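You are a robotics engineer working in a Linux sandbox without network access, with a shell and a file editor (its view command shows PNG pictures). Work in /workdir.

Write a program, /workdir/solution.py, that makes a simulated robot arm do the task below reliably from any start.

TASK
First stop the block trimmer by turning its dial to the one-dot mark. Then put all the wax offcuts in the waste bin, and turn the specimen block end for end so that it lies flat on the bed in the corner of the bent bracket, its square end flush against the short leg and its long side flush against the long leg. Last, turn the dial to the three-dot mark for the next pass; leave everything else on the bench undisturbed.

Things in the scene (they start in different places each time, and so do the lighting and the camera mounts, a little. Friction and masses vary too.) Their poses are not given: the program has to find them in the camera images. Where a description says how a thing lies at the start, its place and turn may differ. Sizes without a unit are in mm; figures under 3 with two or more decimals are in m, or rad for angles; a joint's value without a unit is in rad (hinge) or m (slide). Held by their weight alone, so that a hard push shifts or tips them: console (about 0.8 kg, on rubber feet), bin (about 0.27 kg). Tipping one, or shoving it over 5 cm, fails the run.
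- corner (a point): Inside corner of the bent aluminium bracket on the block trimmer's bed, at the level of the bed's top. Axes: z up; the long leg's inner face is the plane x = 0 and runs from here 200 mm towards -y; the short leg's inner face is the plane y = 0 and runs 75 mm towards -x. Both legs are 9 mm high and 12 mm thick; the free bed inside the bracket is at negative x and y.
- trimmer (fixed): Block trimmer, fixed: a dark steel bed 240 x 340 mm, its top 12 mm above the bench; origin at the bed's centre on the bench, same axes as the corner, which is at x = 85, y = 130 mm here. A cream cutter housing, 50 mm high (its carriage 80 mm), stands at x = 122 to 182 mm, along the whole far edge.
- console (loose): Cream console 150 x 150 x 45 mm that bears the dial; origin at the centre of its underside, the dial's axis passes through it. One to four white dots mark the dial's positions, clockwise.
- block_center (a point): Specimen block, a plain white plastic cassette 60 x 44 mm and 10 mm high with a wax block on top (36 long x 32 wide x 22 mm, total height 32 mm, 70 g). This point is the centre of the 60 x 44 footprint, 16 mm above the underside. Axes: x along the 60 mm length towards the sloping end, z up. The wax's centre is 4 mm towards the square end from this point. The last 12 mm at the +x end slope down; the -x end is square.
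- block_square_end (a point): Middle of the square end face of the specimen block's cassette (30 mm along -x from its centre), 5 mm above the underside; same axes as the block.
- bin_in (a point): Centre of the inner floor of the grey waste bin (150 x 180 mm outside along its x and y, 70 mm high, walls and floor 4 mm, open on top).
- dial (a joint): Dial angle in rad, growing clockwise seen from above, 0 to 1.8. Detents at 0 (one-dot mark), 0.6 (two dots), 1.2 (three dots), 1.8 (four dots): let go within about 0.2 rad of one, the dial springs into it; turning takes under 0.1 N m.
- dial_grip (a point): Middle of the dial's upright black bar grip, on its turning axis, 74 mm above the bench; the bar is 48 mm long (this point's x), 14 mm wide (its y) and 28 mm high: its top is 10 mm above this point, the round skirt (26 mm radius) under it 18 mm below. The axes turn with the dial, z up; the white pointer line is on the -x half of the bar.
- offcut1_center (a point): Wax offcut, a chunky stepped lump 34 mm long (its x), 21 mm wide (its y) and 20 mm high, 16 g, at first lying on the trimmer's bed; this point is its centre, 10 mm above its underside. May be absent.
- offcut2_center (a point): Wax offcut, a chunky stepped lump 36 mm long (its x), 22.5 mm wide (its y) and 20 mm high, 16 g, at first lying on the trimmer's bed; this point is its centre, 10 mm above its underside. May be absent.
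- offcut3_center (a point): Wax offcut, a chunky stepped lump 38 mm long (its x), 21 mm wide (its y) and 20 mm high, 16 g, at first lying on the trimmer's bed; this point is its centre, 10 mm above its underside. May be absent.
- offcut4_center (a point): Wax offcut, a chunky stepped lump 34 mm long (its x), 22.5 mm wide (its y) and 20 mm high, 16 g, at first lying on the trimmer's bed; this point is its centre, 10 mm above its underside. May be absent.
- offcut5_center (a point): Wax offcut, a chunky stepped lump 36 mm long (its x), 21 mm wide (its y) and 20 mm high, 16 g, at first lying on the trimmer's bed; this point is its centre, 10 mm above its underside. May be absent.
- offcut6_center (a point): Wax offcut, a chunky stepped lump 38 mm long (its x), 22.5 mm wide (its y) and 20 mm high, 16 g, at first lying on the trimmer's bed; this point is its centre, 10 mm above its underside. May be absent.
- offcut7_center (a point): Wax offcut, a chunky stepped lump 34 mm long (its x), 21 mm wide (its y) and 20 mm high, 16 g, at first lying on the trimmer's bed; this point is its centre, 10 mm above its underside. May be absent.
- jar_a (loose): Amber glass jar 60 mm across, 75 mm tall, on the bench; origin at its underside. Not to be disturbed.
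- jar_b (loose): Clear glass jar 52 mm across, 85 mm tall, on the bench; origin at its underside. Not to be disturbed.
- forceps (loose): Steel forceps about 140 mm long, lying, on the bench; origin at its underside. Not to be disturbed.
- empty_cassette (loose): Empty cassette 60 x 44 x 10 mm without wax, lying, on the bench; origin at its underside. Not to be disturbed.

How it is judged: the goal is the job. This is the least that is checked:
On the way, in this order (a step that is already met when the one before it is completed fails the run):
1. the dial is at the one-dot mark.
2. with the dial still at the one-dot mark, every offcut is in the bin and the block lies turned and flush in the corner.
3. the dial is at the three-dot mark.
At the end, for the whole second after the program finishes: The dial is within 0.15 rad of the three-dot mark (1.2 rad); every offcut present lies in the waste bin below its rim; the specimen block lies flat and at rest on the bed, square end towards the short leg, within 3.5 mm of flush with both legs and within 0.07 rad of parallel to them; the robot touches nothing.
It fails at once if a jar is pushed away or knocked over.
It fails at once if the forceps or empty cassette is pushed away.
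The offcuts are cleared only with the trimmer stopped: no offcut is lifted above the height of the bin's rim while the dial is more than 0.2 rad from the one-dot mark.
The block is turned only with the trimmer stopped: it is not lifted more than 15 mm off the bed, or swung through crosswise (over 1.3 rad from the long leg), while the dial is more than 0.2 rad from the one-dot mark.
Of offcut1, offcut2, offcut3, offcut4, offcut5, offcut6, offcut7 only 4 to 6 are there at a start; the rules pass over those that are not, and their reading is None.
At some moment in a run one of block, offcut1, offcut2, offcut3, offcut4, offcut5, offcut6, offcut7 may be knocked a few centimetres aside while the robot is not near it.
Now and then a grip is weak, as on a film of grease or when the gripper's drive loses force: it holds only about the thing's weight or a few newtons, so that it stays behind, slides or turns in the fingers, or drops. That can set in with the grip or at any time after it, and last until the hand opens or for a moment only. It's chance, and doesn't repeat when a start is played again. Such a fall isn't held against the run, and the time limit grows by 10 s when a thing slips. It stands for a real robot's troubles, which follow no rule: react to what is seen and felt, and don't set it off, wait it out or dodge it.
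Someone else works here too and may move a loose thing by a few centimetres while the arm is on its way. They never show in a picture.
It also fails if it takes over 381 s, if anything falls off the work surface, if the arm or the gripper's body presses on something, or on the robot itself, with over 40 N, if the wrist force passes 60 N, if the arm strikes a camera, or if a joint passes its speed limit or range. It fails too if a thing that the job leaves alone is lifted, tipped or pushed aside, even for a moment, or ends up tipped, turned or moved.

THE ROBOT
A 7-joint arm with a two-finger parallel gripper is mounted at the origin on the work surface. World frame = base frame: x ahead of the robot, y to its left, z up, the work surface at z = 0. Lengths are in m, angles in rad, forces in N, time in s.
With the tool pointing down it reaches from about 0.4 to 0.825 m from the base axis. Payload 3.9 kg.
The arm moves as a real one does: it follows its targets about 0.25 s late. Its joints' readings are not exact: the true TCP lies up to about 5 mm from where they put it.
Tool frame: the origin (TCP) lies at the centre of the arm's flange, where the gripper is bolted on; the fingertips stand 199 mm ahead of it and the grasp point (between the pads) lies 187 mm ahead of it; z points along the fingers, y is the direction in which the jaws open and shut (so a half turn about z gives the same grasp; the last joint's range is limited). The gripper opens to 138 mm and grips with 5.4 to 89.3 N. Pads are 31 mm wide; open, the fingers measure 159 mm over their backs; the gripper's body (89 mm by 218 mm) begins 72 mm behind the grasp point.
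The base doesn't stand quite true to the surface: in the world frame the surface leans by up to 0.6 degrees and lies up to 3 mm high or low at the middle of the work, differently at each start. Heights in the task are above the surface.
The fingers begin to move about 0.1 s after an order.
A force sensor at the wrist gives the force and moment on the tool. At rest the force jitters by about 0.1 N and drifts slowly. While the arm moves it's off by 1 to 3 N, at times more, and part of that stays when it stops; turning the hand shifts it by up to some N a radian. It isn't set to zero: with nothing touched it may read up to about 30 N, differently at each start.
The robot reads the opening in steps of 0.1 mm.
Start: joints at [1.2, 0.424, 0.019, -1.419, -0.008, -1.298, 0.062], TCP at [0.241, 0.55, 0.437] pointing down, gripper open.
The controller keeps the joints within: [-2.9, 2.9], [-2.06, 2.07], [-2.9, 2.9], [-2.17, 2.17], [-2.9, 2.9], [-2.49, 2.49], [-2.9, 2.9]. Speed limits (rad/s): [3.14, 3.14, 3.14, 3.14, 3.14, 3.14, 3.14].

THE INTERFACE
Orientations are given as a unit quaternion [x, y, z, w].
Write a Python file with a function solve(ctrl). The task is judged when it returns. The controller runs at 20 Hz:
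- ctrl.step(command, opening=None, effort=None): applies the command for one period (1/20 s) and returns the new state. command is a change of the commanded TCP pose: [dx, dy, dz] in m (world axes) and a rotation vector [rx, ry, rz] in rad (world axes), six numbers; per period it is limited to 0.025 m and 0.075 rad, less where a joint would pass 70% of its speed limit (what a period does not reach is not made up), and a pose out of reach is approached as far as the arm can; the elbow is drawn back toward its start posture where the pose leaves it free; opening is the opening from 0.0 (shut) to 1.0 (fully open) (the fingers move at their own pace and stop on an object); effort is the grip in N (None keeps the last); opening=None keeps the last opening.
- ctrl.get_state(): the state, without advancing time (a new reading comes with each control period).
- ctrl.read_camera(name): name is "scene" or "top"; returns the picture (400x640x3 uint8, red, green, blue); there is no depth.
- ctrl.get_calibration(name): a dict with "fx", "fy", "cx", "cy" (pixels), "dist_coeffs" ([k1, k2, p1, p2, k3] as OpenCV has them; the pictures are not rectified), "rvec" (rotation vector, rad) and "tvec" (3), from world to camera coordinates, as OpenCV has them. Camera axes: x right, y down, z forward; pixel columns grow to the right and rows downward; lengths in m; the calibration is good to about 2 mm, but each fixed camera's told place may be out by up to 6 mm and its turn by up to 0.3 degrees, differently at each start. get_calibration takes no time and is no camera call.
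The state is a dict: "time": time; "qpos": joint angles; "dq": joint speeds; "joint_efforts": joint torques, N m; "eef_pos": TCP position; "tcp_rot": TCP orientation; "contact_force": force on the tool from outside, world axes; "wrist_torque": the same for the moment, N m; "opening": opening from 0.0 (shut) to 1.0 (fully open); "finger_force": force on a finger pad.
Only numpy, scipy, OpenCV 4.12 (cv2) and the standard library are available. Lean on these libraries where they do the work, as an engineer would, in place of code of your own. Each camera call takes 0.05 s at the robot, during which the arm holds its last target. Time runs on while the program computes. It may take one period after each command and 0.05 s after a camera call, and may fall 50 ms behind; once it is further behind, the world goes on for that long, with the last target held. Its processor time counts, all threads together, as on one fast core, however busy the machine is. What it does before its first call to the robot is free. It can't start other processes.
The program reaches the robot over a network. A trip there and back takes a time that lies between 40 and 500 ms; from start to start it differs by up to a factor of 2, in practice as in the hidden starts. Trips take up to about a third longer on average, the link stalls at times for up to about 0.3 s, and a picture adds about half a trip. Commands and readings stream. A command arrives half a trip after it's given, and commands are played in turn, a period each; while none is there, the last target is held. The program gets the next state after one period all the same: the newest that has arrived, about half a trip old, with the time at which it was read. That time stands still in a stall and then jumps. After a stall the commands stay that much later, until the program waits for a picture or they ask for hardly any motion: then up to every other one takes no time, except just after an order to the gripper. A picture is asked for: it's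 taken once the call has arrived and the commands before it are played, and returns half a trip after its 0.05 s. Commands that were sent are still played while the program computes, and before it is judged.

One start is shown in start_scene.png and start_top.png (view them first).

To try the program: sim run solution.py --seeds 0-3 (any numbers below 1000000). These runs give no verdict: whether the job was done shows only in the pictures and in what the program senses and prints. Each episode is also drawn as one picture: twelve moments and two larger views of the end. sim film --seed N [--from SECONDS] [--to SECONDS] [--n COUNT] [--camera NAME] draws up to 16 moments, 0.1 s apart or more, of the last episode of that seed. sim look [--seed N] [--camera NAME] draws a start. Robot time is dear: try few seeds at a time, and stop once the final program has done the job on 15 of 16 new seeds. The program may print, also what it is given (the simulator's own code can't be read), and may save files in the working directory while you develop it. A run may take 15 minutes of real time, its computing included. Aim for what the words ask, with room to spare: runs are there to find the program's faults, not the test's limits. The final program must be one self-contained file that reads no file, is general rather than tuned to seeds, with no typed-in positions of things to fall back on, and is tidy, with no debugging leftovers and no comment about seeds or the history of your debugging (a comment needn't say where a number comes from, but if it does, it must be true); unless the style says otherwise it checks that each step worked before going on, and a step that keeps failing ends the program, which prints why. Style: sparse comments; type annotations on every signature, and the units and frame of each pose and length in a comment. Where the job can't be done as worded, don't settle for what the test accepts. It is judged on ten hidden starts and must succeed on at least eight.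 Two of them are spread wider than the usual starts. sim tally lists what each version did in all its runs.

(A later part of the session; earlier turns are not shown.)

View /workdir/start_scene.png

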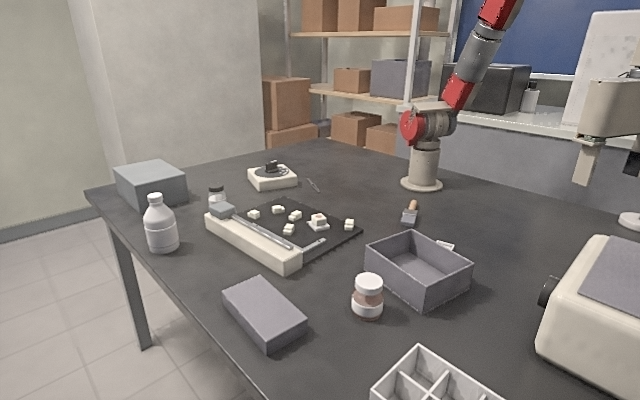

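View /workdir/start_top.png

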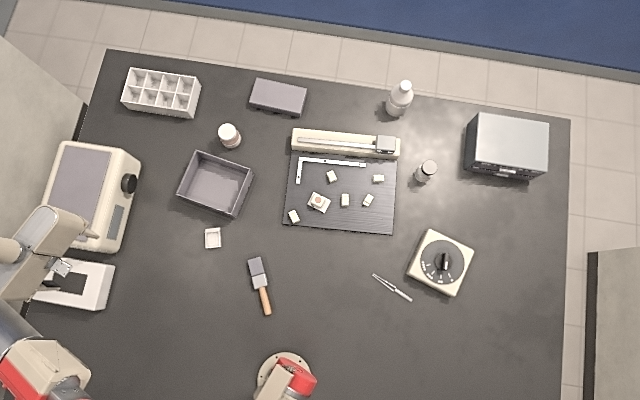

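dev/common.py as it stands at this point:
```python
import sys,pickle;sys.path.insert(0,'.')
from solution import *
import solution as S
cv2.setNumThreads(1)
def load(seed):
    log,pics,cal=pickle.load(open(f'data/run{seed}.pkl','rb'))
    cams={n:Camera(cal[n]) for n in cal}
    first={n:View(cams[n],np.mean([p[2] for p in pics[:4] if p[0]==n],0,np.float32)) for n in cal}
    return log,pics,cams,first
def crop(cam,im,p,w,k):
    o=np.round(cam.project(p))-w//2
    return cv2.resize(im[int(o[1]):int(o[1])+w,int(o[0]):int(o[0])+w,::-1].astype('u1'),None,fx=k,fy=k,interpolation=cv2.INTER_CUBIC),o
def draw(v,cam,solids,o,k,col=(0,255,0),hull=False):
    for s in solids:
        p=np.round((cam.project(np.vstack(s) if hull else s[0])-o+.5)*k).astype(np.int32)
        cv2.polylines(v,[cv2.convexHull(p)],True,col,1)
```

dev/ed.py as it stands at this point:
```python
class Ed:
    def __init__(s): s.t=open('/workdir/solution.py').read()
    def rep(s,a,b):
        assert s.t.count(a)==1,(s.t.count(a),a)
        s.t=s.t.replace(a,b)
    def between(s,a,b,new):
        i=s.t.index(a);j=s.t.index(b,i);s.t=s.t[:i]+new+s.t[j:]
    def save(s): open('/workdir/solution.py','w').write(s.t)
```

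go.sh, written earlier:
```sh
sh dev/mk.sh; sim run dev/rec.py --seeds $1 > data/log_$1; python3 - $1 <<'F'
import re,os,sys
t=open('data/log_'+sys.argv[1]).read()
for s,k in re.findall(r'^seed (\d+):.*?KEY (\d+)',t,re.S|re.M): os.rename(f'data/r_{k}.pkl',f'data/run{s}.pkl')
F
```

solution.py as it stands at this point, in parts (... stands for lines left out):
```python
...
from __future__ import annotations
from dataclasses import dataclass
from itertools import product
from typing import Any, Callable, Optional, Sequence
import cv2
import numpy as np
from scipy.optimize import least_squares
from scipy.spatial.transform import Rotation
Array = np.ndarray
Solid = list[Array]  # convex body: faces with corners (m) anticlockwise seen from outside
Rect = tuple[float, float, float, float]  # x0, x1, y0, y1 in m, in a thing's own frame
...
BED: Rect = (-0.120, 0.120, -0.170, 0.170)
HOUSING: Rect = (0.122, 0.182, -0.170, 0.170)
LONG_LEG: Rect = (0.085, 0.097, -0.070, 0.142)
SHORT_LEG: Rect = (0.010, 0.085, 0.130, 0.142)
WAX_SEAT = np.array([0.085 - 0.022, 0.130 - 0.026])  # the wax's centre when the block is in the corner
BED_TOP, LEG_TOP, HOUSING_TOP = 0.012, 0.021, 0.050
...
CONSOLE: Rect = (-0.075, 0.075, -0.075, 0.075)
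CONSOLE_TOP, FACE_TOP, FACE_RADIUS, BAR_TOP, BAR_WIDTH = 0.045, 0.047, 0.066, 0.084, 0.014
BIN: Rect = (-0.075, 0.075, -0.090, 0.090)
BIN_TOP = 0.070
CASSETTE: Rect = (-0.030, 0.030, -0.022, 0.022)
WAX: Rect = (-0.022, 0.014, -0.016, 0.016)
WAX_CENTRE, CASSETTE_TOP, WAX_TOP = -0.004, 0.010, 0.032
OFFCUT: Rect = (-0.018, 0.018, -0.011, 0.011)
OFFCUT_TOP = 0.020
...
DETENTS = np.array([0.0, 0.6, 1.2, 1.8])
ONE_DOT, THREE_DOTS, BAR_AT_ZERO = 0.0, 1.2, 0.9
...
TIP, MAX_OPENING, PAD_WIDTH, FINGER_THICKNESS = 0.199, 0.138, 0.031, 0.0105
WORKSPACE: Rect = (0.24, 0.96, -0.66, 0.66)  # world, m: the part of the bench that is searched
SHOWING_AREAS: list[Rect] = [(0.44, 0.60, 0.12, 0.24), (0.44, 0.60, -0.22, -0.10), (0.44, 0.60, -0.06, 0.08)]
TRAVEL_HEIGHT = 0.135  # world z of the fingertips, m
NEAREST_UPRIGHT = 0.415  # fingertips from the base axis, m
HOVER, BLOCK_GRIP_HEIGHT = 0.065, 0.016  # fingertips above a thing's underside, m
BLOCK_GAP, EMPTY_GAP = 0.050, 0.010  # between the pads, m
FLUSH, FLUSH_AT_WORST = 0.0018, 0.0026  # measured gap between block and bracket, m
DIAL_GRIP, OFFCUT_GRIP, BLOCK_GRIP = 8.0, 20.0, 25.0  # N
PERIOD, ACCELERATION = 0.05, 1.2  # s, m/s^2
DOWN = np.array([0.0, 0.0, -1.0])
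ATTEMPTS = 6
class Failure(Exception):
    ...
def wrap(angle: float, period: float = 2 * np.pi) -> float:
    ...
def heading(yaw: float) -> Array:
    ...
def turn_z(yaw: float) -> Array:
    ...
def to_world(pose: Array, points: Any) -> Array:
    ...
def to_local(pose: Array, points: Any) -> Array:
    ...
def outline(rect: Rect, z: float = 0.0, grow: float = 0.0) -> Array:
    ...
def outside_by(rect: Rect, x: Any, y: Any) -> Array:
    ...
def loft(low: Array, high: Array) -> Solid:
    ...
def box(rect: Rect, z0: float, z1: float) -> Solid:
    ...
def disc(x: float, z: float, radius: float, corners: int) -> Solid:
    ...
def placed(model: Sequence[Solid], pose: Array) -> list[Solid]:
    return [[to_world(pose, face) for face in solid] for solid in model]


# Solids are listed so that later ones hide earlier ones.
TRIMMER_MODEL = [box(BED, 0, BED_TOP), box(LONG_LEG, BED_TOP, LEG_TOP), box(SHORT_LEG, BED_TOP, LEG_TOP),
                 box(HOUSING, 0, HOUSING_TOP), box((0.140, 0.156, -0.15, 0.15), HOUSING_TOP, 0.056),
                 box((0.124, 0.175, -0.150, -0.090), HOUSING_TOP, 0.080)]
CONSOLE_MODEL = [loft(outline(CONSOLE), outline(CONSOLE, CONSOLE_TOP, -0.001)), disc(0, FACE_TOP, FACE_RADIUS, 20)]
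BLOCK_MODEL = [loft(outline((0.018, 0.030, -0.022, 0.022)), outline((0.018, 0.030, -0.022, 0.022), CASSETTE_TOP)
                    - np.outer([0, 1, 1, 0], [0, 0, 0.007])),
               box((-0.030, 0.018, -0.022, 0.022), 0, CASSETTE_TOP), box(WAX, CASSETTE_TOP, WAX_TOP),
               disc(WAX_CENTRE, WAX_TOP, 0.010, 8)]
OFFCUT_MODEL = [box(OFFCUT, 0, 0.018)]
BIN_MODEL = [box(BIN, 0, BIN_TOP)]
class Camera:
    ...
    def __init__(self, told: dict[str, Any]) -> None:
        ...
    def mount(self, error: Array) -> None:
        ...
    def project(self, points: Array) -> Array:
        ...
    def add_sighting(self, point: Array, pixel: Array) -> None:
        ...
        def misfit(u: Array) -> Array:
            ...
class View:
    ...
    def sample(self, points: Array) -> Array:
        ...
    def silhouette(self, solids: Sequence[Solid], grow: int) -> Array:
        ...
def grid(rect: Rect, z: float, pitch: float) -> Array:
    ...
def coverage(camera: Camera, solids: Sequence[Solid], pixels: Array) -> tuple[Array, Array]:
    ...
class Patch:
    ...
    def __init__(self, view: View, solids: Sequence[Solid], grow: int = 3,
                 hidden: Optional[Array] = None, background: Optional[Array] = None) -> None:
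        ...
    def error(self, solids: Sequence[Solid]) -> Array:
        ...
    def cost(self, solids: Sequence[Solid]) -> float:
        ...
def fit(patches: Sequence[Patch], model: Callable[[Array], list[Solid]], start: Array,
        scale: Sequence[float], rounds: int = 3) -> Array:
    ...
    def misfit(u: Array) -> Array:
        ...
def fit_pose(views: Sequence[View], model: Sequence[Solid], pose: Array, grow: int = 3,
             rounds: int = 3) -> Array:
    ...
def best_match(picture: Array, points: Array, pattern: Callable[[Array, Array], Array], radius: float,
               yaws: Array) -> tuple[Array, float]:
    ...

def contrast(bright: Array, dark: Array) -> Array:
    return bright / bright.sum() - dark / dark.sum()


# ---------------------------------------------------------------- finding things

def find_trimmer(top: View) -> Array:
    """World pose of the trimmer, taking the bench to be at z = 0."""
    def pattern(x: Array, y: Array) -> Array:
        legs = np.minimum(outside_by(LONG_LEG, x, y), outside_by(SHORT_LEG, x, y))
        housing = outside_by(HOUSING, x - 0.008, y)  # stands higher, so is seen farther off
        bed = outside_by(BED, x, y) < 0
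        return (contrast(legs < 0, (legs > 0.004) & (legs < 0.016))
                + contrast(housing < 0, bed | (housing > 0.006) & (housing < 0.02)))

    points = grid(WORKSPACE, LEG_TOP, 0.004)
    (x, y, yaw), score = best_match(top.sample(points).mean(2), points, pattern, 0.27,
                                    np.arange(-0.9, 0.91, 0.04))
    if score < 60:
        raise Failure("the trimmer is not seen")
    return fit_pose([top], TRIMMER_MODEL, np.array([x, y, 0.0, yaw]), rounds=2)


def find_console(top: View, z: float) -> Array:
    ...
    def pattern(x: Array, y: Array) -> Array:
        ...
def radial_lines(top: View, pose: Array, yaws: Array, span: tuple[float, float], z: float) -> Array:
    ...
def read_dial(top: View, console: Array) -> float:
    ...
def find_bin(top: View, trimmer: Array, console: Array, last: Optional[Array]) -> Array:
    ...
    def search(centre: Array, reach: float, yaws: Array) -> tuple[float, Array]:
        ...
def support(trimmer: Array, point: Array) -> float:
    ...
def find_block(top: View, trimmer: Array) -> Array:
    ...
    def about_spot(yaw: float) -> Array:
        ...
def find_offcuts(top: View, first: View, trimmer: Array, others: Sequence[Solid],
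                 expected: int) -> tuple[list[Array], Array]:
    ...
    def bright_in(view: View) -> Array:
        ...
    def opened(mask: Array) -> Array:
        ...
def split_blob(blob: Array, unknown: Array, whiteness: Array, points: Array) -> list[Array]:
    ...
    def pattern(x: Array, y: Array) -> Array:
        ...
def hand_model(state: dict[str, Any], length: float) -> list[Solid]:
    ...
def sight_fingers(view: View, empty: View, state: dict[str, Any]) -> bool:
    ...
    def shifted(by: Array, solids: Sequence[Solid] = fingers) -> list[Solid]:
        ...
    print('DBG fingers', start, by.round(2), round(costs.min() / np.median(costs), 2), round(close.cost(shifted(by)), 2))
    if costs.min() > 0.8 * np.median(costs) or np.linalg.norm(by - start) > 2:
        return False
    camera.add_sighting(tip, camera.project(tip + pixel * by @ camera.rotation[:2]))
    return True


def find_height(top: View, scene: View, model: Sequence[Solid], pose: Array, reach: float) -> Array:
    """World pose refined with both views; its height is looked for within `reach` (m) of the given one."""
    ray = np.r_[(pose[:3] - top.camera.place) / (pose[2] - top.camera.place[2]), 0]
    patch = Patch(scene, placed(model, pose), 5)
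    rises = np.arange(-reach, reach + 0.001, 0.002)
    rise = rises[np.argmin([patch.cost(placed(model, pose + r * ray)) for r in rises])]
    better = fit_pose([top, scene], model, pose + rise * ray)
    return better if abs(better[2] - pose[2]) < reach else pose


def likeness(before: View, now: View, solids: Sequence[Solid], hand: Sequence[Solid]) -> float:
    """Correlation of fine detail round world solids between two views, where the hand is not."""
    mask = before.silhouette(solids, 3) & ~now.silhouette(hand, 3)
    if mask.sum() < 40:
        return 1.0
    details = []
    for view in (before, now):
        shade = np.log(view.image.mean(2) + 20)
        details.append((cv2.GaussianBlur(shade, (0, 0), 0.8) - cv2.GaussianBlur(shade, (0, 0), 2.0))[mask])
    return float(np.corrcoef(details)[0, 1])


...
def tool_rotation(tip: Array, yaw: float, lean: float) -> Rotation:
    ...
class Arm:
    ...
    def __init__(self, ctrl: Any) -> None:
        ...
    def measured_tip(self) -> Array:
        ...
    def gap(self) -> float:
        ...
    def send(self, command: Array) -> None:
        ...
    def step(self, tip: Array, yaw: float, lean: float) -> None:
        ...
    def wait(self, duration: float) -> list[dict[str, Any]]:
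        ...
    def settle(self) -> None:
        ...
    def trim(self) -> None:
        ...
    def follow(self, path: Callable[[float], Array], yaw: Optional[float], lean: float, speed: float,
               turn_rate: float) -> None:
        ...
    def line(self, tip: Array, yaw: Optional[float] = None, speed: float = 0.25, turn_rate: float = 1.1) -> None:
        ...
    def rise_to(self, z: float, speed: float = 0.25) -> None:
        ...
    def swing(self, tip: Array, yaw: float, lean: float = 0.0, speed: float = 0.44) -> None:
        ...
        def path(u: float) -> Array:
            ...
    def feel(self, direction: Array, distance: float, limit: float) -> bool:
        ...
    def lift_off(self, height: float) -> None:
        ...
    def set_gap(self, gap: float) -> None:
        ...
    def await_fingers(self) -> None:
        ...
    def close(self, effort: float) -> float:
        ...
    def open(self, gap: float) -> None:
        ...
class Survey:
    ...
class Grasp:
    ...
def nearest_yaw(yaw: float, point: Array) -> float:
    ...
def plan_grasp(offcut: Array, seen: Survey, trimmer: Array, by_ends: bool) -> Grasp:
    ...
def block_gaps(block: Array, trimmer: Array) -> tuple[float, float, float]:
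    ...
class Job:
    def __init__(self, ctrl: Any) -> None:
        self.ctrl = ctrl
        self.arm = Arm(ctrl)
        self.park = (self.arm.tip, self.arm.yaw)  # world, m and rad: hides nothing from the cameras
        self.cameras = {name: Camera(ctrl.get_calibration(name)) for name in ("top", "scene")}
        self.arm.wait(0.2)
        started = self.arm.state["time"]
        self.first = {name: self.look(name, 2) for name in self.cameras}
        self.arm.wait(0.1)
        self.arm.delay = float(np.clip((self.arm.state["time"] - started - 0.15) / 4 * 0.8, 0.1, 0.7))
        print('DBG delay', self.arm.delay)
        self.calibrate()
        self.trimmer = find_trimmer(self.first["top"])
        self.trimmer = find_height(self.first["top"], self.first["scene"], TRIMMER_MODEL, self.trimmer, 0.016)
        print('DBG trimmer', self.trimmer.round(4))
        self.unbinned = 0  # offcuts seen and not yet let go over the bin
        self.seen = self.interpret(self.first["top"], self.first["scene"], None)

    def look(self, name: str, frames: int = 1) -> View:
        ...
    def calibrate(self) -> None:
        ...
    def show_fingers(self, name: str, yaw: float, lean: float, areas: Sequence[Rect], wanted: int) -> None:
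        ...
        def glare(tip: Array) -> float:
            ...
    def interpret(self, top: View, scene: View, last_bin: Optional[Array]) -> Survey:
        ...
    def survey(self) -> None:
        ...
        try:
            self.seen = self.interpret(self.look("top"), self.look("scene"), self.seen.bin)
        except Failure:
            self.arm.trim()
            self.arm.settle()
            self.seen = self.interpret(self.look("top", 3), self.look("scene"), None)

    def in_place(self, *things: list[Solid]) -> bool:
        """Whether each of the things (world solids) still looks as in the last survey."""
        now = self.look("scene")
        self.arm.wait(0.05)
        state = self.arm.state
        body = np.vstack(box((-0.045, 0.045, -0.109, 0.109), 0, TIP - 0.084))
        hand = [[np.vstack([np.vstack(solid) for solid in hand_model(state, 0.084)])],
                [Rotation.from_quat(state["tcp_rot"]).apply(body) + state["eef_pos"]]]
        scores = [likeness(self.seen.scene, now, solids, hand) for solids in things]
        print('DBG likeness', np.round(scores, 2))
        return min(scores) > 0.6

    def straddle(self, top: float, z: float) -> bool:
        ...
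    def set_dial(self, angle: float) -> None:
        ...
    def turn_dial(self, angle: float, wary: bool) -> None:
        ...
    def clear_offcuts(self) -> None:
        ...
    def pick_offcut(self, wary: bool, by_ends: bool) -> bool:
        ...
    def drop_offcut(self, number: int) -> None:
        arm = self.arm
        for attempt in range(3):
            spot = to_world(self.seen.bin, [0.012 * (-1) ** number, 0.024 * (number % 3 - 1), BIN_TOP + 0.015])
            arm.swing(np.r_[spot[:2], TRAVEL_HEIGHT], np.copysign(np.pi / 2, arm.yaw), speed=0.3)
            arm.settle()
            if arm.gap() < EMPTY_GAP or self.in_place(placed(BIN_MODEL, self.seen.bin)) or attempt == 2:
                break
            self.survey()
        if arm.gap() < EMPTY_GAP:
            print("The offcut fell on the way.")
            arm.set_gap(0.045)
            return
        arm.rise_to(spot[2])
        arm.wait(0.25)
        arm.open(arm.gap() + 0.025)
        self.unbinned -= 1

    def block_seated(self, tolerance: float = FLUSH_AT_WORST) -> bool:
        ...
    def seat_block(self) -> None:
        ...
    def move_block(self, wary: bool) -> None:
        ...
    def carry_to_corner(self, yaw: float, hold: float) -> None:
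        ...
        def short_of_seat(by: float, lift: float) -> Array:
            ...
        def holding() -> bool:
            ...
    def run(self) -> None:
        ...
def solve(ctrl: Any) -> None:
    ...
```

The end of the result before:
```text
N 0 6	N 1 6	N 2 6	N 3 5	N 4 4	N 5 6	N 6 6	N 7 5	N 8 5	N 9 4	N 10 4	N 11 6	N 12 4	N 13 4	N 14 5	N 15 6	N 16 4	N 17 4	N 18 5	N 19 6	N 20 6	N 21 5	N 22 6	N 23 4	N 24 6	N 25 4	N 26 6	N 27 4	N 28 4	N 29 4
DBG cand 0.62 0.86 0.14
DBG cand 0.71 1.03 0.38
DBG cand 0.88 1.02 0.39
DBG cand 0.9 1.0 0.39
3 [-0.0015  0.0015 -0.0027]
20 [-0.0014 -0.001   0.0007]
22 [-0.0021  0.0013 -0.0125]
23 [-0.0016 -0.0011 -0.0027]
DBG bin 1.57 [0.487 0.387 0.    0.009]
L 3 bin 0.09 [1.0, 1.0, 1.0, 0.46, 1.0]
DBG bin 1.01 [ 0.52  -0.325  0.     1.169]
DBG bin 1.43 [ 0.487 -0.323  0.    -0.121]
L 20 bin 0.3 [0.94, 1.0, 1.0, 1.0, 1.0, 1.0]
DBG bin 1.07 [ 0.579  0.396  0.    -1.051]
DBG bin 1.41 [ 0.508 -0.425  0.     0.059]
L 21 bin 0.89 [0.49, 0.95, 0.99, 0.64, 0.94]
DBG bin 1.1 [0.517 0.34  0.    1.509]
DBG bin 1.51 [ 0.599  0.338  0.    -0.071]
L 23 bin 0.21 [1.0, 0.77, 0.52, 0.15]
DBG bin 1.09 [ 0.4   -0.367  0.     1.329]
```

```bash
cd /workdir; cat > dev/c2.py <<'E'
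from common import *
for seed in sys.argv[1:]:
    log,pics,cams,first=load(seed)
    tr=find_trimmer(first['top']);im=[p[2] for p in pics if p[0]=='top'][-1];top=View(cams['top'],im.astype('f4'))
    bl=find_block(top,tr)
    r=[np.round(np.array(block_gaps(bl,tr))*1e3,1)]
    for model in (TRIMMER_MODEL[1:3],[[s[0]] for s in TRIMMER_MODEL[1:3]],[[outline(LONG_LEG,.02)],[outline(SHORT_LEG,.02)]],[[outline(LONG_LEG,.019,.0005)],[outline(SHORT_LEG,.019,.0005)]]):
        t2=fit_pose([first['top']],model,tr,2);r.append(np.round(np.array(block_gaps(bl,t2))*1e3,1))
    print('G',seed,*r)
E
python3 dev/c2.py 3 20 22 23 | grep ^G
```

```text
G 3 [-1.5  1.5 -2.7] [-0.4  0.5  1. ] [-0.3  0.6  2.5] [-0.   0.7  2.1] [0.3 1.  2.3]
G 20 [-1.4 -1.   0.7] [-1.2 -0.3  1.4] [-1.2 -0.3  1.7] [-0.9 -0.2  1.6] [-0.5 -0.1  0.5]
G 22 [ -2.1   1.3 -12.5] [ -2.4   0.1 -16.3] [ -1.5   0.2 -18.5] [ -1.2   0.4 -18.4] [ -0.9   0.6 -18.1]
G 23 [-1.6 -1.1 -2.7] [-1.1 -0.1 -0.7] [-0.5 -0.5  0.2] [-0.3 -0.4  0. ] [-0.1 -0.2  0.4]
```

```bash
cd /workdir; python3 - <<'E'
import sys;sys.path.insert(0,'dev')
from ed import Ed
e=Ed()
e.rep("CONSOLE_MODEL = [","BRACKET_MODEL = [[outline(leg, LEG_TOP - 0.002, 0.0005)] for leg in (LONG_LEG, SHORT_LEG)]  # as it shows from above\nCONSOLE_MODEL = [")
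e.between("        self.trimmer = find_trimmer(","        print('DBG trimmer'",'        self.trimmer = find_trimmer(self.first["top"], self.first["scene"])\n')
e.rep('''def find_trimmer(top: View) -> Array:
    """World pose of the trimmer, taking the bench to be at z = 0."""''','''def find_trimmer(top: View, scene: View) -> Array:
    """World pose of the trimmer: its height from both views, the rest from its bracket."""''')
e.rep('''    return fit_pose([top], TRIMMER_MODEL, np.array([x, y, 0.0, yaw]), rounds=2)
''','''    pose = fit_pose([top], TRIMMER_MODEL, np.array([x, y, 0.0, yaw]), rounds=2)
    ray = np.r_[(top.camera.place - pose[:3]) / top.camera.place[2], 0]
    patch = Patch(scene, placed(TRIMMER_MODEL, pose), 5)
    pose = min((pose + z * ray for z in np.arange(-0.014, 0.015, 0.002)),
               key=lambda p: patch.cost(placed(TRIMMER_MODEL, p)))
    return fit_pose([top], BRACKET_MODEL, fit_pose([top, scene], TRIMMER_MODEL, pose), 2)
''')
e.between("def find_height","def likeness","")
e.rep("def in_place(self, *things: list[Solid]) -> bool:","def in_place(self, *things: list[Solid], least: float = 0.75) -> bool:")
e.rep("min(scores) > 0.6","min(scores) > least")
e.rep('''            if arm.gap() < EMPTY_GAP or self.in_place(placed(BIN_MODEL, self.seen.bin)) or attempt == 2:
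''','''            if attempt == 2 or arm.gap() < EMPTY_GAP or self.in_place(placed(BIN_MODEL, self.seen.bin), least=0.55):
''')
e.save()
E
sh dev/go.sh 100-103; grep -v -E "DBG (cand|bin|block|trim |dial [-01]|grasp|survey|gap )|likeness \[(0.9|1\.)[^]]*\]|drawn" data/log_100-103; grep likeness data/log_100-103 | tr -d '[]' | tr ' ' '\n' | grep -E '^[0-9-]' | sort -n | head -12 | paste -s
```

```bash
cd /workdir; cp dev/rec.py dev/drop.py; cat >> dev/drop.py <<'E'

_drop=Job.drop_offcut; _step=Arm.step; _carry=Job.carry_to_corner; ST={'n':0,'job':None,'b':0,'k':None}
def drop(self,number):
    ST['n']+=1; ST['job']=self if ST['n'] in (1,3) else None
    _drop(self,number); ST['job']=None
def carry(self,yaw,hold):
    ST['b']+=1
    if ST['b']==1: ST['k']=0
    _carry(self,yaw,hold); ST['k']=None
def letgo(arm):
    arm.opening=0.4; arm.wait(0.4); arm.opening=0; print('INJECTED DROP',arm.tip.round(3),arm.state['time'])
def step(self,tip,yaw,lean):
    _step(self,tip,yaw,lean)
    j=ST['job']
    if j is not None:
        d=outside_by(BIN,*to_local(j.seen.bin,tip)[:2])
        if d<(0.025 if ST['n']==1 else 0.05): ST['job']=None; letgo(self)
    if ST['k'] is not None:
        ST['k']+=1
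        if ST['k']==30: letgo(self)
Job.drop_offcut=drop; Arm.step=step; Job.carry_to_corner=carry
E
sim run dev/drop.py --seeds 9,13,16,28 > data/log_drop;  python3 - <<'F'
import re,os,sys
t=open('data/log_drop').read()
for s,k in re.findall(r'^seed (\d+):.*?KEY (\d+)',t,re.S|re.M): os.rename(f'data/r_{k}.pkl',f'data/run{s}.pkl')
F
grep -v -E "DBG (cand|bin|block|trim |dial |gap |fingers)|likeness \[(0.9|1\.)[^]]*\]" data/log_drop | sed 's/survey console.*block/sv/; s/np.float64//'
```

```text
seed 100: stopped at 381.01 s: out of time (381.01 s, 7.04 s of it while the program computed)
  peaks (forces smoothed over 0.04 s; joint_speed as a share of its limit): {'wrist_N': 19.03, 'joint_speed': 0.45}; upsets: ['offcut5 knocked at 8.8 s']
  printed:
    KEY 42050
    DBG delay 0.28
    DBG fingers [ 0.  -2.5] [ 0.75 -2.24] 0.48 0.31
    DBG fingers [1.25 0.  ] [1.9  0.23] 0.46 0.3
    DBG fingers [1.25 1.25] [1.44 1.25] 0.64 0.25
    DBG trimmer [ 0.5623 -0.046  -0.0059 -0.1333]
    DBG dial gap 0.013980549498473615 [ 0.7  3.2 -0.2]
    DBG dial gap 0.013980549498473615 [-0.9  1.2 14.4]
    DBG likeness [0.83]
    DBG likeness [0.81]
    DBG likeness [0.86]
    DBG likeness [0.87]
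    DBG gaps 126.1 57.0 1.018
    DBG felt [ 0.  0. -1.] 4.3 cmd 20.1 reached 15.3 of 22.0
    DBG felt [ 1.  -0.1  0. ] 3.9 cmd 15.7 reached 8.3 of 21.0
    DBG felt [0.1 1.  0. ] 3.6 cmd 17.1 reached 10.7 of 21.0
    DBG gaps -1.1 -0.3 -0.036
    DBG gaps -1.1 -0.3 -0.036
    DBG dial gap 0.013980549498473615 [-0.4  0.3  0.5]
    DBG dial gap 0.013980549498473615 [-8.5  2.4 13.6]
    DBG gaps -1.1 -0.2 -0.075
    Something moved on the bed; stopping the trimmer again.
    DBG dial gap 0.013980549498473615 [ 0.8  0.  -0.4]
    DBG dial gap 0.013980549498473615 [ 3.1  1.8 14.3]
    DBG gaps -1.2 -0.3 -0.041
    DBG gaps -1.2 -0.3 -0.041
    DBG felt [ 0.  0. -1.] 3.9 cmd 18.2 reached 14.1 of 22.0
    DBG felt [ 1.  -0.1  0. ] 6.0 cmd 15.3 reached 9.0 of 21.0
    DBG felt [0.1 1.  0. ] 3.4 cmd 14.6 reached 9.5 of 21.0
    DBG gaps -1.1 -0.3 -0.041
    DBG felt [ 0.  0. -1.] 4.2 cmd 18.6 reached 14.0 of 22.0
    DBG felt [ 1.  -0.1  0. ] 3.3 cmd 13.9 reached 8.4 of 21.0
    DBG felt [0.1 1.  0. ] 3.8 cmd 16.0 reached 10.6 of 21.0
    DBG gaps -1.2 -0.3 -0.046
    DBG felt [ 0.  0. -1.] 3.4 cmd 17.9 reached 13.8 of 22.0
    DBG felt [ 1.  -0.1  0. ] 3.6 cmd 13.9 reached 8.2 of 21.0
    DBG felt [0.1 1.  0. ] 3.5 cmd 16.0 reached 10.2 of 21.0
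    DBG gaps -1.2 -0.3 -0.045
    DBG felt [ 0.  0. -1.] 3.0 cmd 18.2 reached 13.8 of 22.0
    DBG felt [ 1.  -0.1  0. ] 3.3 cmd 13.9 reached 8.0 of 21.0
    DBG felt [0.1 1.  0. ] 4.0 cmd 15.3 reached 9.0 of 21.0
    DBG gaps -1.2 -0.3 -0.044
    DBG felt [ 0.  0. -1.] 3.8 cmd 17.9 reached 13.7 of 22.0
    DBG felt [ 1.  -0.1  0. ] 4.1 cmd 14.2 reached 8.3 of 21.0
    DBG felt [0.1 1.  0. ] 3.2 cmd 15.3 reached 9.5 of 21.0
    DBG gaps -1.2 -0.3 -0.046
seed 101: ran (276.99 s, 7.38 s of it while the program computed)
  peaks (forces smoothed over 0.04 s; joint_speed as a share of its limit): {'wrist_N': 16.1, 'joint_speed': 0.46}; upsets: ['offcut1 knocked at 30.5 s']
  printed:
    KEY 19437
    DBG delay 0.38334
    DBG fingers [-1.25  0.  ] [-1.45  0.02] 0.23 0.13
    DBG fingers [1.25 0.  ] [ 1.19 -0.31] 0.23 0.19
    DBG fingers [0.   1.25] [-0.76  0.8 ] 0.49 0.26
    DBG trimmer [ 0.5396  0.0349 -0.0031  0.0287]
    DBG dial gap 0.013980549498473615 [ 0.  0. -0.]
    DBG dial gap 0.01411897078063672 [ 0.7  4.2 15. ]
    The offcut stayed behind.
    DBG gaps 106.1 71.5 0.017
    DBG felt [ 0.  0. -1.] 3.0 cmd 17.1 reached 13.0 of 22.0
    DBG felt [1. 0. 0.] 3.5 cmd 14.7 reached 8.0 of 21.0
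    DBG felt [-0.  1.  0.] 3.1 cmd 15.6 reached 8.7 of 21.0
    DBG gaps -0.0 -0.6 0.007
    DBG gaps -0.0 -0.6 0.007
    DBG dial gap 0.01411897078063672 [0.1 0.6 1. ]
    DBG dial gap 0.013980549498473615 [-3.4  2.5 13.7]
    DBG gaps 0.0 -0.6 0.008
    Done: no offcut seen outside the bin, block in the corner, dial at three dots.
seed 102: ran (372.27 s, 7.42 s of it while the program computed)
  peaks (forces smoothed over 0.04 s; joint_speed as a share of its limit): {'wrist_N': 17.61, 'joint_speed': 0.69}; upsets: ['bin was moved 26 mm at 2.9 s', 'offcut3 knocked at 10.8 s']
  printed:
    KEY 29805
    DBG delay 0.2616800000000001
    DBG fingers [-1.25  0.  ] [-1.17 -0.2 ] 0.2 0.07
    DBG fingers [ 1.25 -1.25] [-0.65 -1.9 ] 0.33 0.15
    DBG fingers [-1.25 -1.25] [-0.68 -1.16] 0.32 0.3
    DBG fingers [-1.25 -1.25] [-0.54 -1.05] 0.29 0.31
    DBG trimmer [ 0.622  -0.0969 -0.0034 -0.0583]
    DBG dial gap 0.013980549498473615 [-0.3  1.3  1. ]
    DBG dial gap 0.013980549498473615 [ 1.2  2.  12.6]
    DBG likeness [0.88 0.96 0.98]
    DBG felt [ 0.  0. -1.] 8.2 cmd 17.8 reached 13.6 of 18.0
    DBG gaps 128.3 123.0 1.405
    DBG felt [ 0.  0. -1.] 4.0 cmd 17.8 reached 13.9 of 22.0
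    DBG felt [ 1.  -0.1  0. ] 3.2 cmd 14.4 reached 8.2 of 21.0
    DBG gaps -0.5 0.1 -0.079
    DBG felt [ 0.  0. -1.] 3.5 cmd 18.6 reached 14.7 of 22.0
    DBG felt [ 1.  -0.1  0. ] 3.8 cmd 13.6 reached 7.0 of 21.0
    DBG felt [0.1 1.  0. ] 3.0 cmd 21.0 reached 9.8 of 21.0
    DBG gaps -0.2 0.2 -0.093
    DBG felt [ 0.  0. -1.] 3.3 cmd 18.6 reached 14.4 of 22.0
    DBG felt [ 1.  -0.1  0. ] 3.0 cmd 12.5 reached 6.4 of 21.0
    DBG felt [0.1 1.  0. ] 3.1 cmd 19.3 reached 10.5 of 21.0
    DBG gaps 0.0 0.1 -0.091
    DBG felt [ 0.  0. -1.] 3.4 cmd 18.6 reached 14.2 of 22.0
    DBG felt [ 1.  -0.1  0. ] 3.1 cmd 12.9 reached 6.6 of 21.0
    DBG felt [0.1 1.  0. ] 3.9 cmd 19.7 reached 9.8 of 21.0
    DBG gaps -0.1 -0.2 -0.093
    DBG felt [ 0.  0. -1.] 4.4 cmd 18.6 reached 14.1 of 22.0
    DBG felt [ 1.  -0.1  0. ] 3.3 cmd 12.9 reached 6.6 of 21.0
    DBG felt [0.1 1.  0. ] 3.1 cmd 19.3 reached 10.3 of 21.0
    DBG gaps 0.0 0.1 -0.101
    DBG felt [ 0.  0. -1.] 3.2 cmd 18.2 reached 14.1 of 22.0
    DBG felt [ 1.  -0.1  0. ] 3.0 cmd 12.5 reached 6.4 of 21.0
    DBG felt [0.1 1.  0. ] 3.3 cmd 19.0 reached 10.5 of 21.0
    DBG gaps 0.4 0.2 -0.077
    Stopped: the block does not end up flush in the corner.
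seed 103: ran (269.46 s, 7.42 s of it while the program computed)
  peaks (forces smoothed over 0.04 s; joint_speed as a share of its limit): {'wrist_N': 19.75, 'joint_speed': 0.56}; upsets: ['offcut5 knocked at 23.4 s', 'bin was moved 18 mm at 48.7 s']
  printed:
    KEY 22380
    DBG delay 0.24500000000000002
    DBG fingers [-1.25 -1.25] [-1.35 -0.7 ] 0.39 0.13
    DBG fingers [-2.5  0. ] [-2.57 -0.08] 0.25 0.24
    DBG fingers [0.   1.25] [-0.36  0.86] 0.43 0.31
    DBG trimmer [ 0.5085 -0.0661 -0.0032  0.1114]
    DBG dial gap 0.013980549498473615 [ 0.8  0.8 -0.1]
    DBG dial gap 0.013980549498473615 [-1.8  5.1 15. ]
    DBG likeness [0.23]
    The offcut stayed behind.
    DBG gaps 124.5 42.0 3.022
    DBG felt [ 0.  0. -1.] 6.8 cmd 19.3 reached 13.6 of 22.0
    DBG felt [1.  0.1 0. ] 3.0 cmd 15.3 reached 8.4 of 21.0
    DBG felt [-0.1  1.   0. ] 3.9 cmd 16.5 reached 10.2 of 21.0
    DBG gaps -0.7 0.4 -0.053
    DBG felt [ 0.  0. -1.] 4.5 cmd 18.5 reached 14.4 of 22.0
    DBG felt [1.  0.1 0. ] 3.2 cmd 14.2 reached 7.7 of 21.0
    DBG felt [-0.1  1.   0. ] 3.2 cmd 20.1 reached 9.6 of 21.0
    DBG gaps -1.1 1.3 -0.004
    DBG gaps -1.1 1.3 -0.004
    DBG dial gap 0.013980549498473615 [ 0.1 -0.8  0.4]
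    DBG dial gap 0.013980549498473615 [-4.7 -2.2 14. ]
    DBG gaps -1.2 1.3 0.0
    Done: no offcut seen outside the bin, block in the corner, dial at three dots.
4 run
0.23	0.81	0.83	0.86	0.87	0.87	0.88	0.89	0.9	0.9	0.9	0.9
Traceback (most recent call last):
  File "<stdin>", line 3, in <module>
FileNotFoundError: [Errno 2] No such file or directory: 'data/r_42050.pkl' -> 'data/run100.pkl'
```

```text
seed 9: ran (263.71 s, 7.2 s of it while the program computed)
  peaks (forces smoothed over 0.04 s; joint_speed as a share of its limit): {'wrist_N': 17.54, 'joint_speed': 0.47}; upsets: ['offcut6 knocked at 40.5 s', 'bin was moved 22 mm at 61.1 s']
  printed:
    KEY 7274
    DBG delay 0.30000000000000004
    DBG trimmer [ 0.4748  0.0453 -0.0043  0.0863]
    DBG sv [0.4164 0.1291 0.0077 5.4735] offcuts 4 4
    DBG sv [0.4163 0.1287 0.0077 5.4737] offcuts 4 4
    DBG grasp Grasp(tip=array([ 0.43420814, -0.03257506,  0.0146769 ]), yaw=(0.051128320550350825), gap=0.044, merit=0.007799999999999998) [ 0.434 -0.033  0.008  0.051]
    DBG sv [0.4164 0.1287 0.0077 5.4733] offcuts 4 4
    DBG grasp Grasp(tip=array([0.50620004, 0.09364737, 0.0146769 ]), yaw=(0.06182395196338744), gap=0.044, merit=0.007799999999999998) [0.506 0.094 0.008 0.062]
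    INJECTED DROP [ 0.5   -0.301  0.135] 60.875
    The offcut fell on the way.
    DBG sv [0.4164 0.1287 0.0077 5.4753] offcuts 4 4
    DBG grasp Grasp(tip=array([ 0.51044124, -0.02895788,  0.0146769 ]), yaw=(0.44497399561298256), gap=0.044, merit=0.007799999999999998) [ 0.51  -0.029  0.008  0.445]
    DBG sv [0.4164 0.1287 0.0077 5.4766] offcuts 3 3
    DBG grasp Grasp(tip=array([ 0.53921184, -0.32171148,  0.0026769 ]), yaw=(-1.7267752691928764), gap=0.044, merit=0.007799999999999998) [ 0.539 -0.322 -0.004  1.415]
    INJECTED DROP [ 0.538 -0.323  0.135] 106.5417
    The offcut fell on the way.
    DBG sv [0.4164 0.1287 0.0077 5.4719] offcuts 3 3
    DBG grasp Grasp(tip=array([ 0.51629773, -0.32220669,  0.0026769 ]), yaw=(0.538139686647953), gap=0.057999999999999996, merit=0.002599999999999998) [ 0.511 -0.325 -0.004  2.109]
    DBG likeness [0.7]
    DBG sv [0.4164 0.1287 0.0077 5.4767] offcuts 2 2
    DBG grasp Grasp(tip=array([ 0.42883524, -0.06589615,  0.0146769 ]), yaw=(-1.4295835260352776), gap=0.057999999999999996, merit=0.0013999999999999976) [ 0.427 -0.054  0.008  0.141]
    DBG likeness [0.89]
    DBG sv [0.4164 0.1287 0.0077 5.4718] offcuts 1 1
    DBG grasp Grasp(tip=array([ 0.4324099 , -0.02633803,  0.0146769 ]), yaw=(0.08724488375294912), gap=0.044, merit=0.007799999999999998) [ 0.432 -0.026  0.008  0.087]
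    DBG sv [0.4164 0.1287 0.0077 5.4704] offcuts 0 0
    DBG gaps 116.5 12.8 0.672
    INJECTED DROP [0.501 0.122 0.038] 199.7667
    The block slipped.
    DBG sv [0.4973 0.126  0.0077 4.8782] offcuts 0 0
    DBG gaps 34.0 21.6 0.079
    DBG felt [ 0.  0. -1.] 5.3 cmd 18.9 reached 14.6 of 22.0
    DBG felt [1.  0.1 0. ] 3.4 cmd 14.7 reached 8.3 of 21.0
    DBG felt [-0.1  1.   0. ] 3.1 cmd 18.9 reached 8.4 of 21.0
    DBG sv [0.5299 0.1502 0.0077 4.7963] offcuts 0 0
    DBG gaps -1.0 0.3 -0.002
    DBG gaps -1.0 0.3 -0.002
    DBG sv [0.5299 0.1502 0.0077 4.7977] offcuts 0 0
    DBG gaps -1.0 0.3 -0.001
    Done: no offcut seen outside the bin, block in the corner, dial at three dots.
seed 13: ran (251.52 s, 6.73 s of it while the program computed)
  peaks (forces smoothed over 0.04 s; joint_speed as a share of its limit): {'wrist_N': 44.31, 'joint_speed': 0.51}; upsets: ['bin was moved 32 mm at 3.3 s', 'block knocked at 54.8 s']
  printed:
    KEY 20639
    DBG delay 0.29334000000000005
    DBG trimmer [ 5.594e-01  3.300e-02 -2.000e-04 -6.940e-02]
    DBG sv [0.5208 0.0596 0.0118 4.2636] offcuts 4 4
    DBG sv [0.5208 0.0596 0.0118 4.2619] offcuts 4 4
    DBG grasp Grasp(tip=array([0.49297209, 0.14714692, 0.01880944]), yaw=(-0.34665245317229987), gap=0.044, merit=0.007799999999999998) [0.493 0.147 0.012 2.795]
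    INJECTED DROP [0.551 0.256 0.135] 55.0
    The offcut fell on the way.
    DBG sv [0.5306 0.121  0.0118 4.2563] offcuts 4 4
    DBG grasp Grasp(tip=array([ 0.51096727, -0.09723181,  0.01880944]), yaw=(0.2331169235254598), gap=0.044, merit=0.007799999999999998) [ 0.511 -0.097  0.012  0.233]
    DBG sv [0.5306 0.1209 0.0118 4.2569] offcuts 3 3
    DBG grasp Grasp(tip=array([ 0.5203598 , -0.02012633,  0.01880944]), yaw=(0.23059927097617183), gap=0.044, merit=0.007799999999999998) [ 0.52  -0.02   0.012  0.231]
    INJECTED DROP [0.577 0.242 0.135] 97.525
    The offcut fell on the way.
    DBG sv [0.5305 0.121  0.0118 4.2565] offcuts 3 3
    DBG grasp Grasp(tip=array([ 0.58476922, -0.06627299,  0.01880944]), yaw=(-0.9560522808645256), gap=0.044, merit=0.007799999999999998) [ 0.585 -0.066  0.012  2.186]
    DBG sv [0.5306 0.1209 0.0118 4.2564] offcuts 2 2
    DBG grasp Grasp(tip=array([0.6362896 , 0.25281482, 0.00680944]), yaw=(0.8057663005677413), gap=0.03, merit=np.float64(-0.0004640559739569035)) [ 0.628  0.244 -0.     0.806]
    DBG sv [0.5306 0.121  0.0118 4.2565] offcuts 1 1
    DBG grasp Grasp(tip=array([0.58390266, 0.24281881, 0.00680944]), yaw=(1.2651362680976255), gap=0.044, merit=0.006599999999999998) [ 0.586  0.249 -0.     1.265]
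    DBG likeness [0.83 0.97]
    DBG sv [0.5306 0.1209 0.0118 4.2567] offcuts 0 0
    DBG gaps 96.3 14.5 -0.386
    INJECTED DROP [0.603 0.109 0.042] 175.5583
    DBG felt [ 0.  0. -1.] 3.8 cmd 5.3 reached 0.2 of 22.0
    DBG felt [ 1.  -0.1  0. ] 3.2 cmd 13.8 reached 8.6 of 21.0
    DBG felt [0.1 1.  0. ] 3.3 cmd 5.3 reached 0.2 of 21.0
    DBG sv [0.6292 0.1148 0.0118 4.6685] offcuts 0 0
    DBG gaps -0.8 13.6 0.026
    DBG felt [ 0.  0. -1.] 3.7 cmd 18.1 reached 14.1 of 22.0
    DBG felt [ 1.  -0.1  0. ] 4.5 cmd 13.8 reached 7.2 of 21.0
    DBG felt [0.1 1.  0. ] 3.7 cmd 17.0 reached 8.3 of 21.0
    DBG sv [0.63   0.1276 0.0118 4.6554] offcuts 0 0
    DBG gaps -0.8 0.7 0.012
    DBG gaps -0.8 0.7 0.012
    DBG sv [0.6299 0.1276 0.0118 4.6541] offcuts 0 0
    DBG gaps -0.8 0.7 0.011
    Done: no offcut seen outside the bin, block in the corner, dial at three dots.
seed 16: ran (218.03 s, 6.62 s of it while the program computed)
  peaks (forces smoothed over 0.04 s; joint_speed as a share of its limit): {'wrist_N': 17.14, 'joint_speed': 0.67}; upsets: ['bin was moved 20 mm at 2.8 s']
  printed:
    KEY 76137
    DBG delay 0.26500000000000007
    DBG trimmer [ 0.5676 -0.1087  0.0008 -0.0453]
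    DBG sv [ 0.5427 -0.0922  0.0128  2.5116] offcuts 4 4
    DBG sv [ 0.5426 -0.0922  0.0128  2.5112] offcuts 4 4
    DBG grasp Grasp(tip=array([0.48287574, 0.00667737, 0.01977397]), yaw=(0.15975083383190297), gap=0.044, merit=0.007799999999999998) [0.483 0.007 0.013 0.16 ]
    INJECTED DROP [0.52  0.214 0.135] 51.55
    The offcut fell on the way.
    DBG sv [ 0.5427 -0.0921  0.0128  2.5105] offcuts 4 4
    DBG grasp Grasp(tip=array([ 0.50518231, -0.22432845,  0.01977397]), yaw=(-1.0758238015331882), gap=0.044, merit=0.007799999999999998) [ 0.505 -0.224  0.013  2.066]
    DBG sv [ 0.5426 -0.0922  0.0128  2.511 ] offcuts 3 3
    DBG grasp Grasp(tip=array([ 0.61035224, -0.2496633 ,  0.01977397]), yaw=(-0.9621769767772087), gap=0.044, merit=0.007799999999999998) [ 0.61  -0.25   0.013  2.179]
    INJECTED DROP [0.558 0.188 0.135] 94.5
    The offcut fell on the way.
    DBG sv [ 0.5427 -0.0922  0.0128  2.5102] offcuts 3 3
    DBG grasp Grasp(tip=array([0.64844206, 0.18754528, 0.00777397]), yaw=(1.0307093916185976), gap=0.044, merit=0.007799999999999998) [6.480e-01 1.880e-01 1.000e-03 1.031e+00]
    DBG sv [ 0.5427 -0.0922  0.0128  2.512 ] offcuts 2 2
    DBG grasp Grasp(tip=array([ 0.58590563, -0.02140182,  0.01977397]), yaw=(-0.35974337133414996), gap=0.044, merit=np.float64(0.006711543435426523)) [ 0.586 -0.021  0.013  2.782]
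    DBG sv [ 0.5427 -0.0922  0.0128  2.5102] offcuts 1 1
    DBG grasp Grasp(tip=array([0.5253286 , 0.20347833, 0.00777397]), yaw=(1.6147064922473628), gap=0.057999999999999996, merit=0.0013999999999999976) [0.525 0.215 0.001 0.044]
    DBG sv [ 0.5427 -0.0922  0.0128  2.5094] offcuts 0 0
    DBG gaps 85.3 90.8 -2.158
    INJECTED DROP [ 0.56  -0.081  0.043] 174.55
    DBG felt [ 0.  0. -1.] 3.9 cmd 3.8 reached 0.1 of 22.0
    DBG felt [ 1. -0.  0.] 3.9 cmd 13.2 reached 7.5 of 21.0
    DBG felt [0. 1. 0.] 3.1 cmd 18.8 reached 12.5 of 21.0
    DBG sv [ 0.6352 -0.0112  0.0128  4.6663] offcuts 0 0
    DBG gaps -0.2 -0.5 -0.001
    DBG gaps -0.2 -0.5 -0.001
    DBG sv [ 0.6353 -0.0112  0.0128  4.6676] offcuts 0 0
    DBG gaps -0.2 -0.5 0.001
    Done: no offcut seen outside the bin, block in the corner, dial at three dots.
seed 28: ran (233.16 s, 6.96 s of it while the program computed)
  peaks (forces smoothed over 0.04 s; joint_speed as a share of its limit): {'wrist_N': 14.58, 'joint_speed': 0.69}; upsets: ['offcut6 knocked at 31.0 s']
  printed:
    KEY 18067
    DBG delay 0.28666
    DBG trimmer [ 0.5346  0.1205  0.0043 -0.1354]
    DBG sv [0.5242 0.1026 0.0163 3.741 ] offcuts 4 4
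    DBG sv [0.5242 0.1026 0.0163 3.7413] offcuts 4 4
    DBG grasp Grasp(tip=array([0.43340671, 0.08673276, 0.02331554]), yaw=(1.4479219783341764), gap=0.044, merit=0.007799999999999998) [0.433 0.087 0.016 1.448]
    INJECTED DROP [0.555 0.307 0.135] 51.4833
    The offcut fell on the way.
    DBG sv [0.5242 0.1026 0.0163 3.7403] offcuts 4 4
    DBG grasp Grasp(tip=array([ 0.45358449, -0.03536315,  0.02331554]), yaw=(-0.4703005755404246), gap=0.044, merit=0.007799999999999998) [ 0.454 -0.035  0.016  2.671]
    DBG sv [0.5242 0.1025 0.0163 3.741 ] offcuts 3 3
    DBG grasp Grasp(tip=array([0.57958731, 0.19356338, 0.02331554]), yaw=(1.6132996811652205), gap=0.044, merit=0.007799999999999998) [0.58  0.194 0.016 1.613]
    INJECTED DROP [0.577 0.293 0.135] 91.7167
    The offcut fell on the way.
    DBG sv [0.5242 0.1026 0.0163 3.7413] offcuts 3 3
    DBG grasp Grasp(tip=array([0.56658723, 0.03428518, 0.02331554]), yaw=(1.1843607688899975), gap=0.044, merit=np.float64(0.007685816868612753)) [0.567 0.034 0.016 1.184]
    DBG sv [0.5242 0.1026 0.0163 3.7409] offcuts 2 2
    DBG grasp Grasp(tip=array([0.69697255, 0.3121455 , 0.01131554]), yaw=(1.319666705667664), gap=0.044, merit=0.006599999999999998) [0.698 0.318 0.004 1.32 ]
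    DBG sv [0.5242 0.1026 0.0163 3.7406] offcuts 1 1
    DBG grasp Grasp(tip=array([0.55625964, 0.293261  , 0.01931554]), yaw=(1.4443945067215564), gap=0.044, merit=-0.0010000000000000009) [0.558 0.305 0.004 1.444]
    DBG likeness [0.41]
    DBG sv [0.5242 0.1025 0.0163 3.74  ] offcuts 0 1
    DBG sv [0.5242 0.1026 0.0163 3.7403] offcuts 0 0
    DBG gaps 67.8 120.5 -0.837
    INJECTED DROP [0.572 0.18  0.046] 171.4083
    The block slipped.
    DBG sv [0.5906 0.1762 0.0163 4.5769] offcuts 0 0
    DBG gaps 15.0 37.2 -0.0
    DBG felt [ 0.  0. -1.] 3.9 cmd 18.3 reached 14.0 of 22.0
    DBG felt [ 1.  -0.1  0. ] 4.5 cmd 16.9 reached 8.7 of 21.0
    DBG felt [0.1 1.  0. ] 3.1 cmd 19.1 reached 6.8 of 21.0
    DBG sv [0.6108 0.2114 0.0163 4.563 ] offcuts 0 0
    DBG gaps -0.3 -0.3 -0.014
    DBG gaps -0.3 -0.3 -0.014
    DBG sv [0.6108 0.2114 0.0163 4.5626] offcuts 0 0
    DBG gaps -0.3 -0.3 -0.014
    Done: no offcut seen outside the bin, block in the corner, dial at three dots.
seed 9 drawn, picture: /workdir/pics/film_45_9.png
seed 13 drawn, picture: /workdir/pics/film_45_13.png
seed 16 drawn, picture: /workdir/pics/film_45_16.png
seed 28 drawn, picture: /workdir/pics/film_45_28.png
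4 run
```

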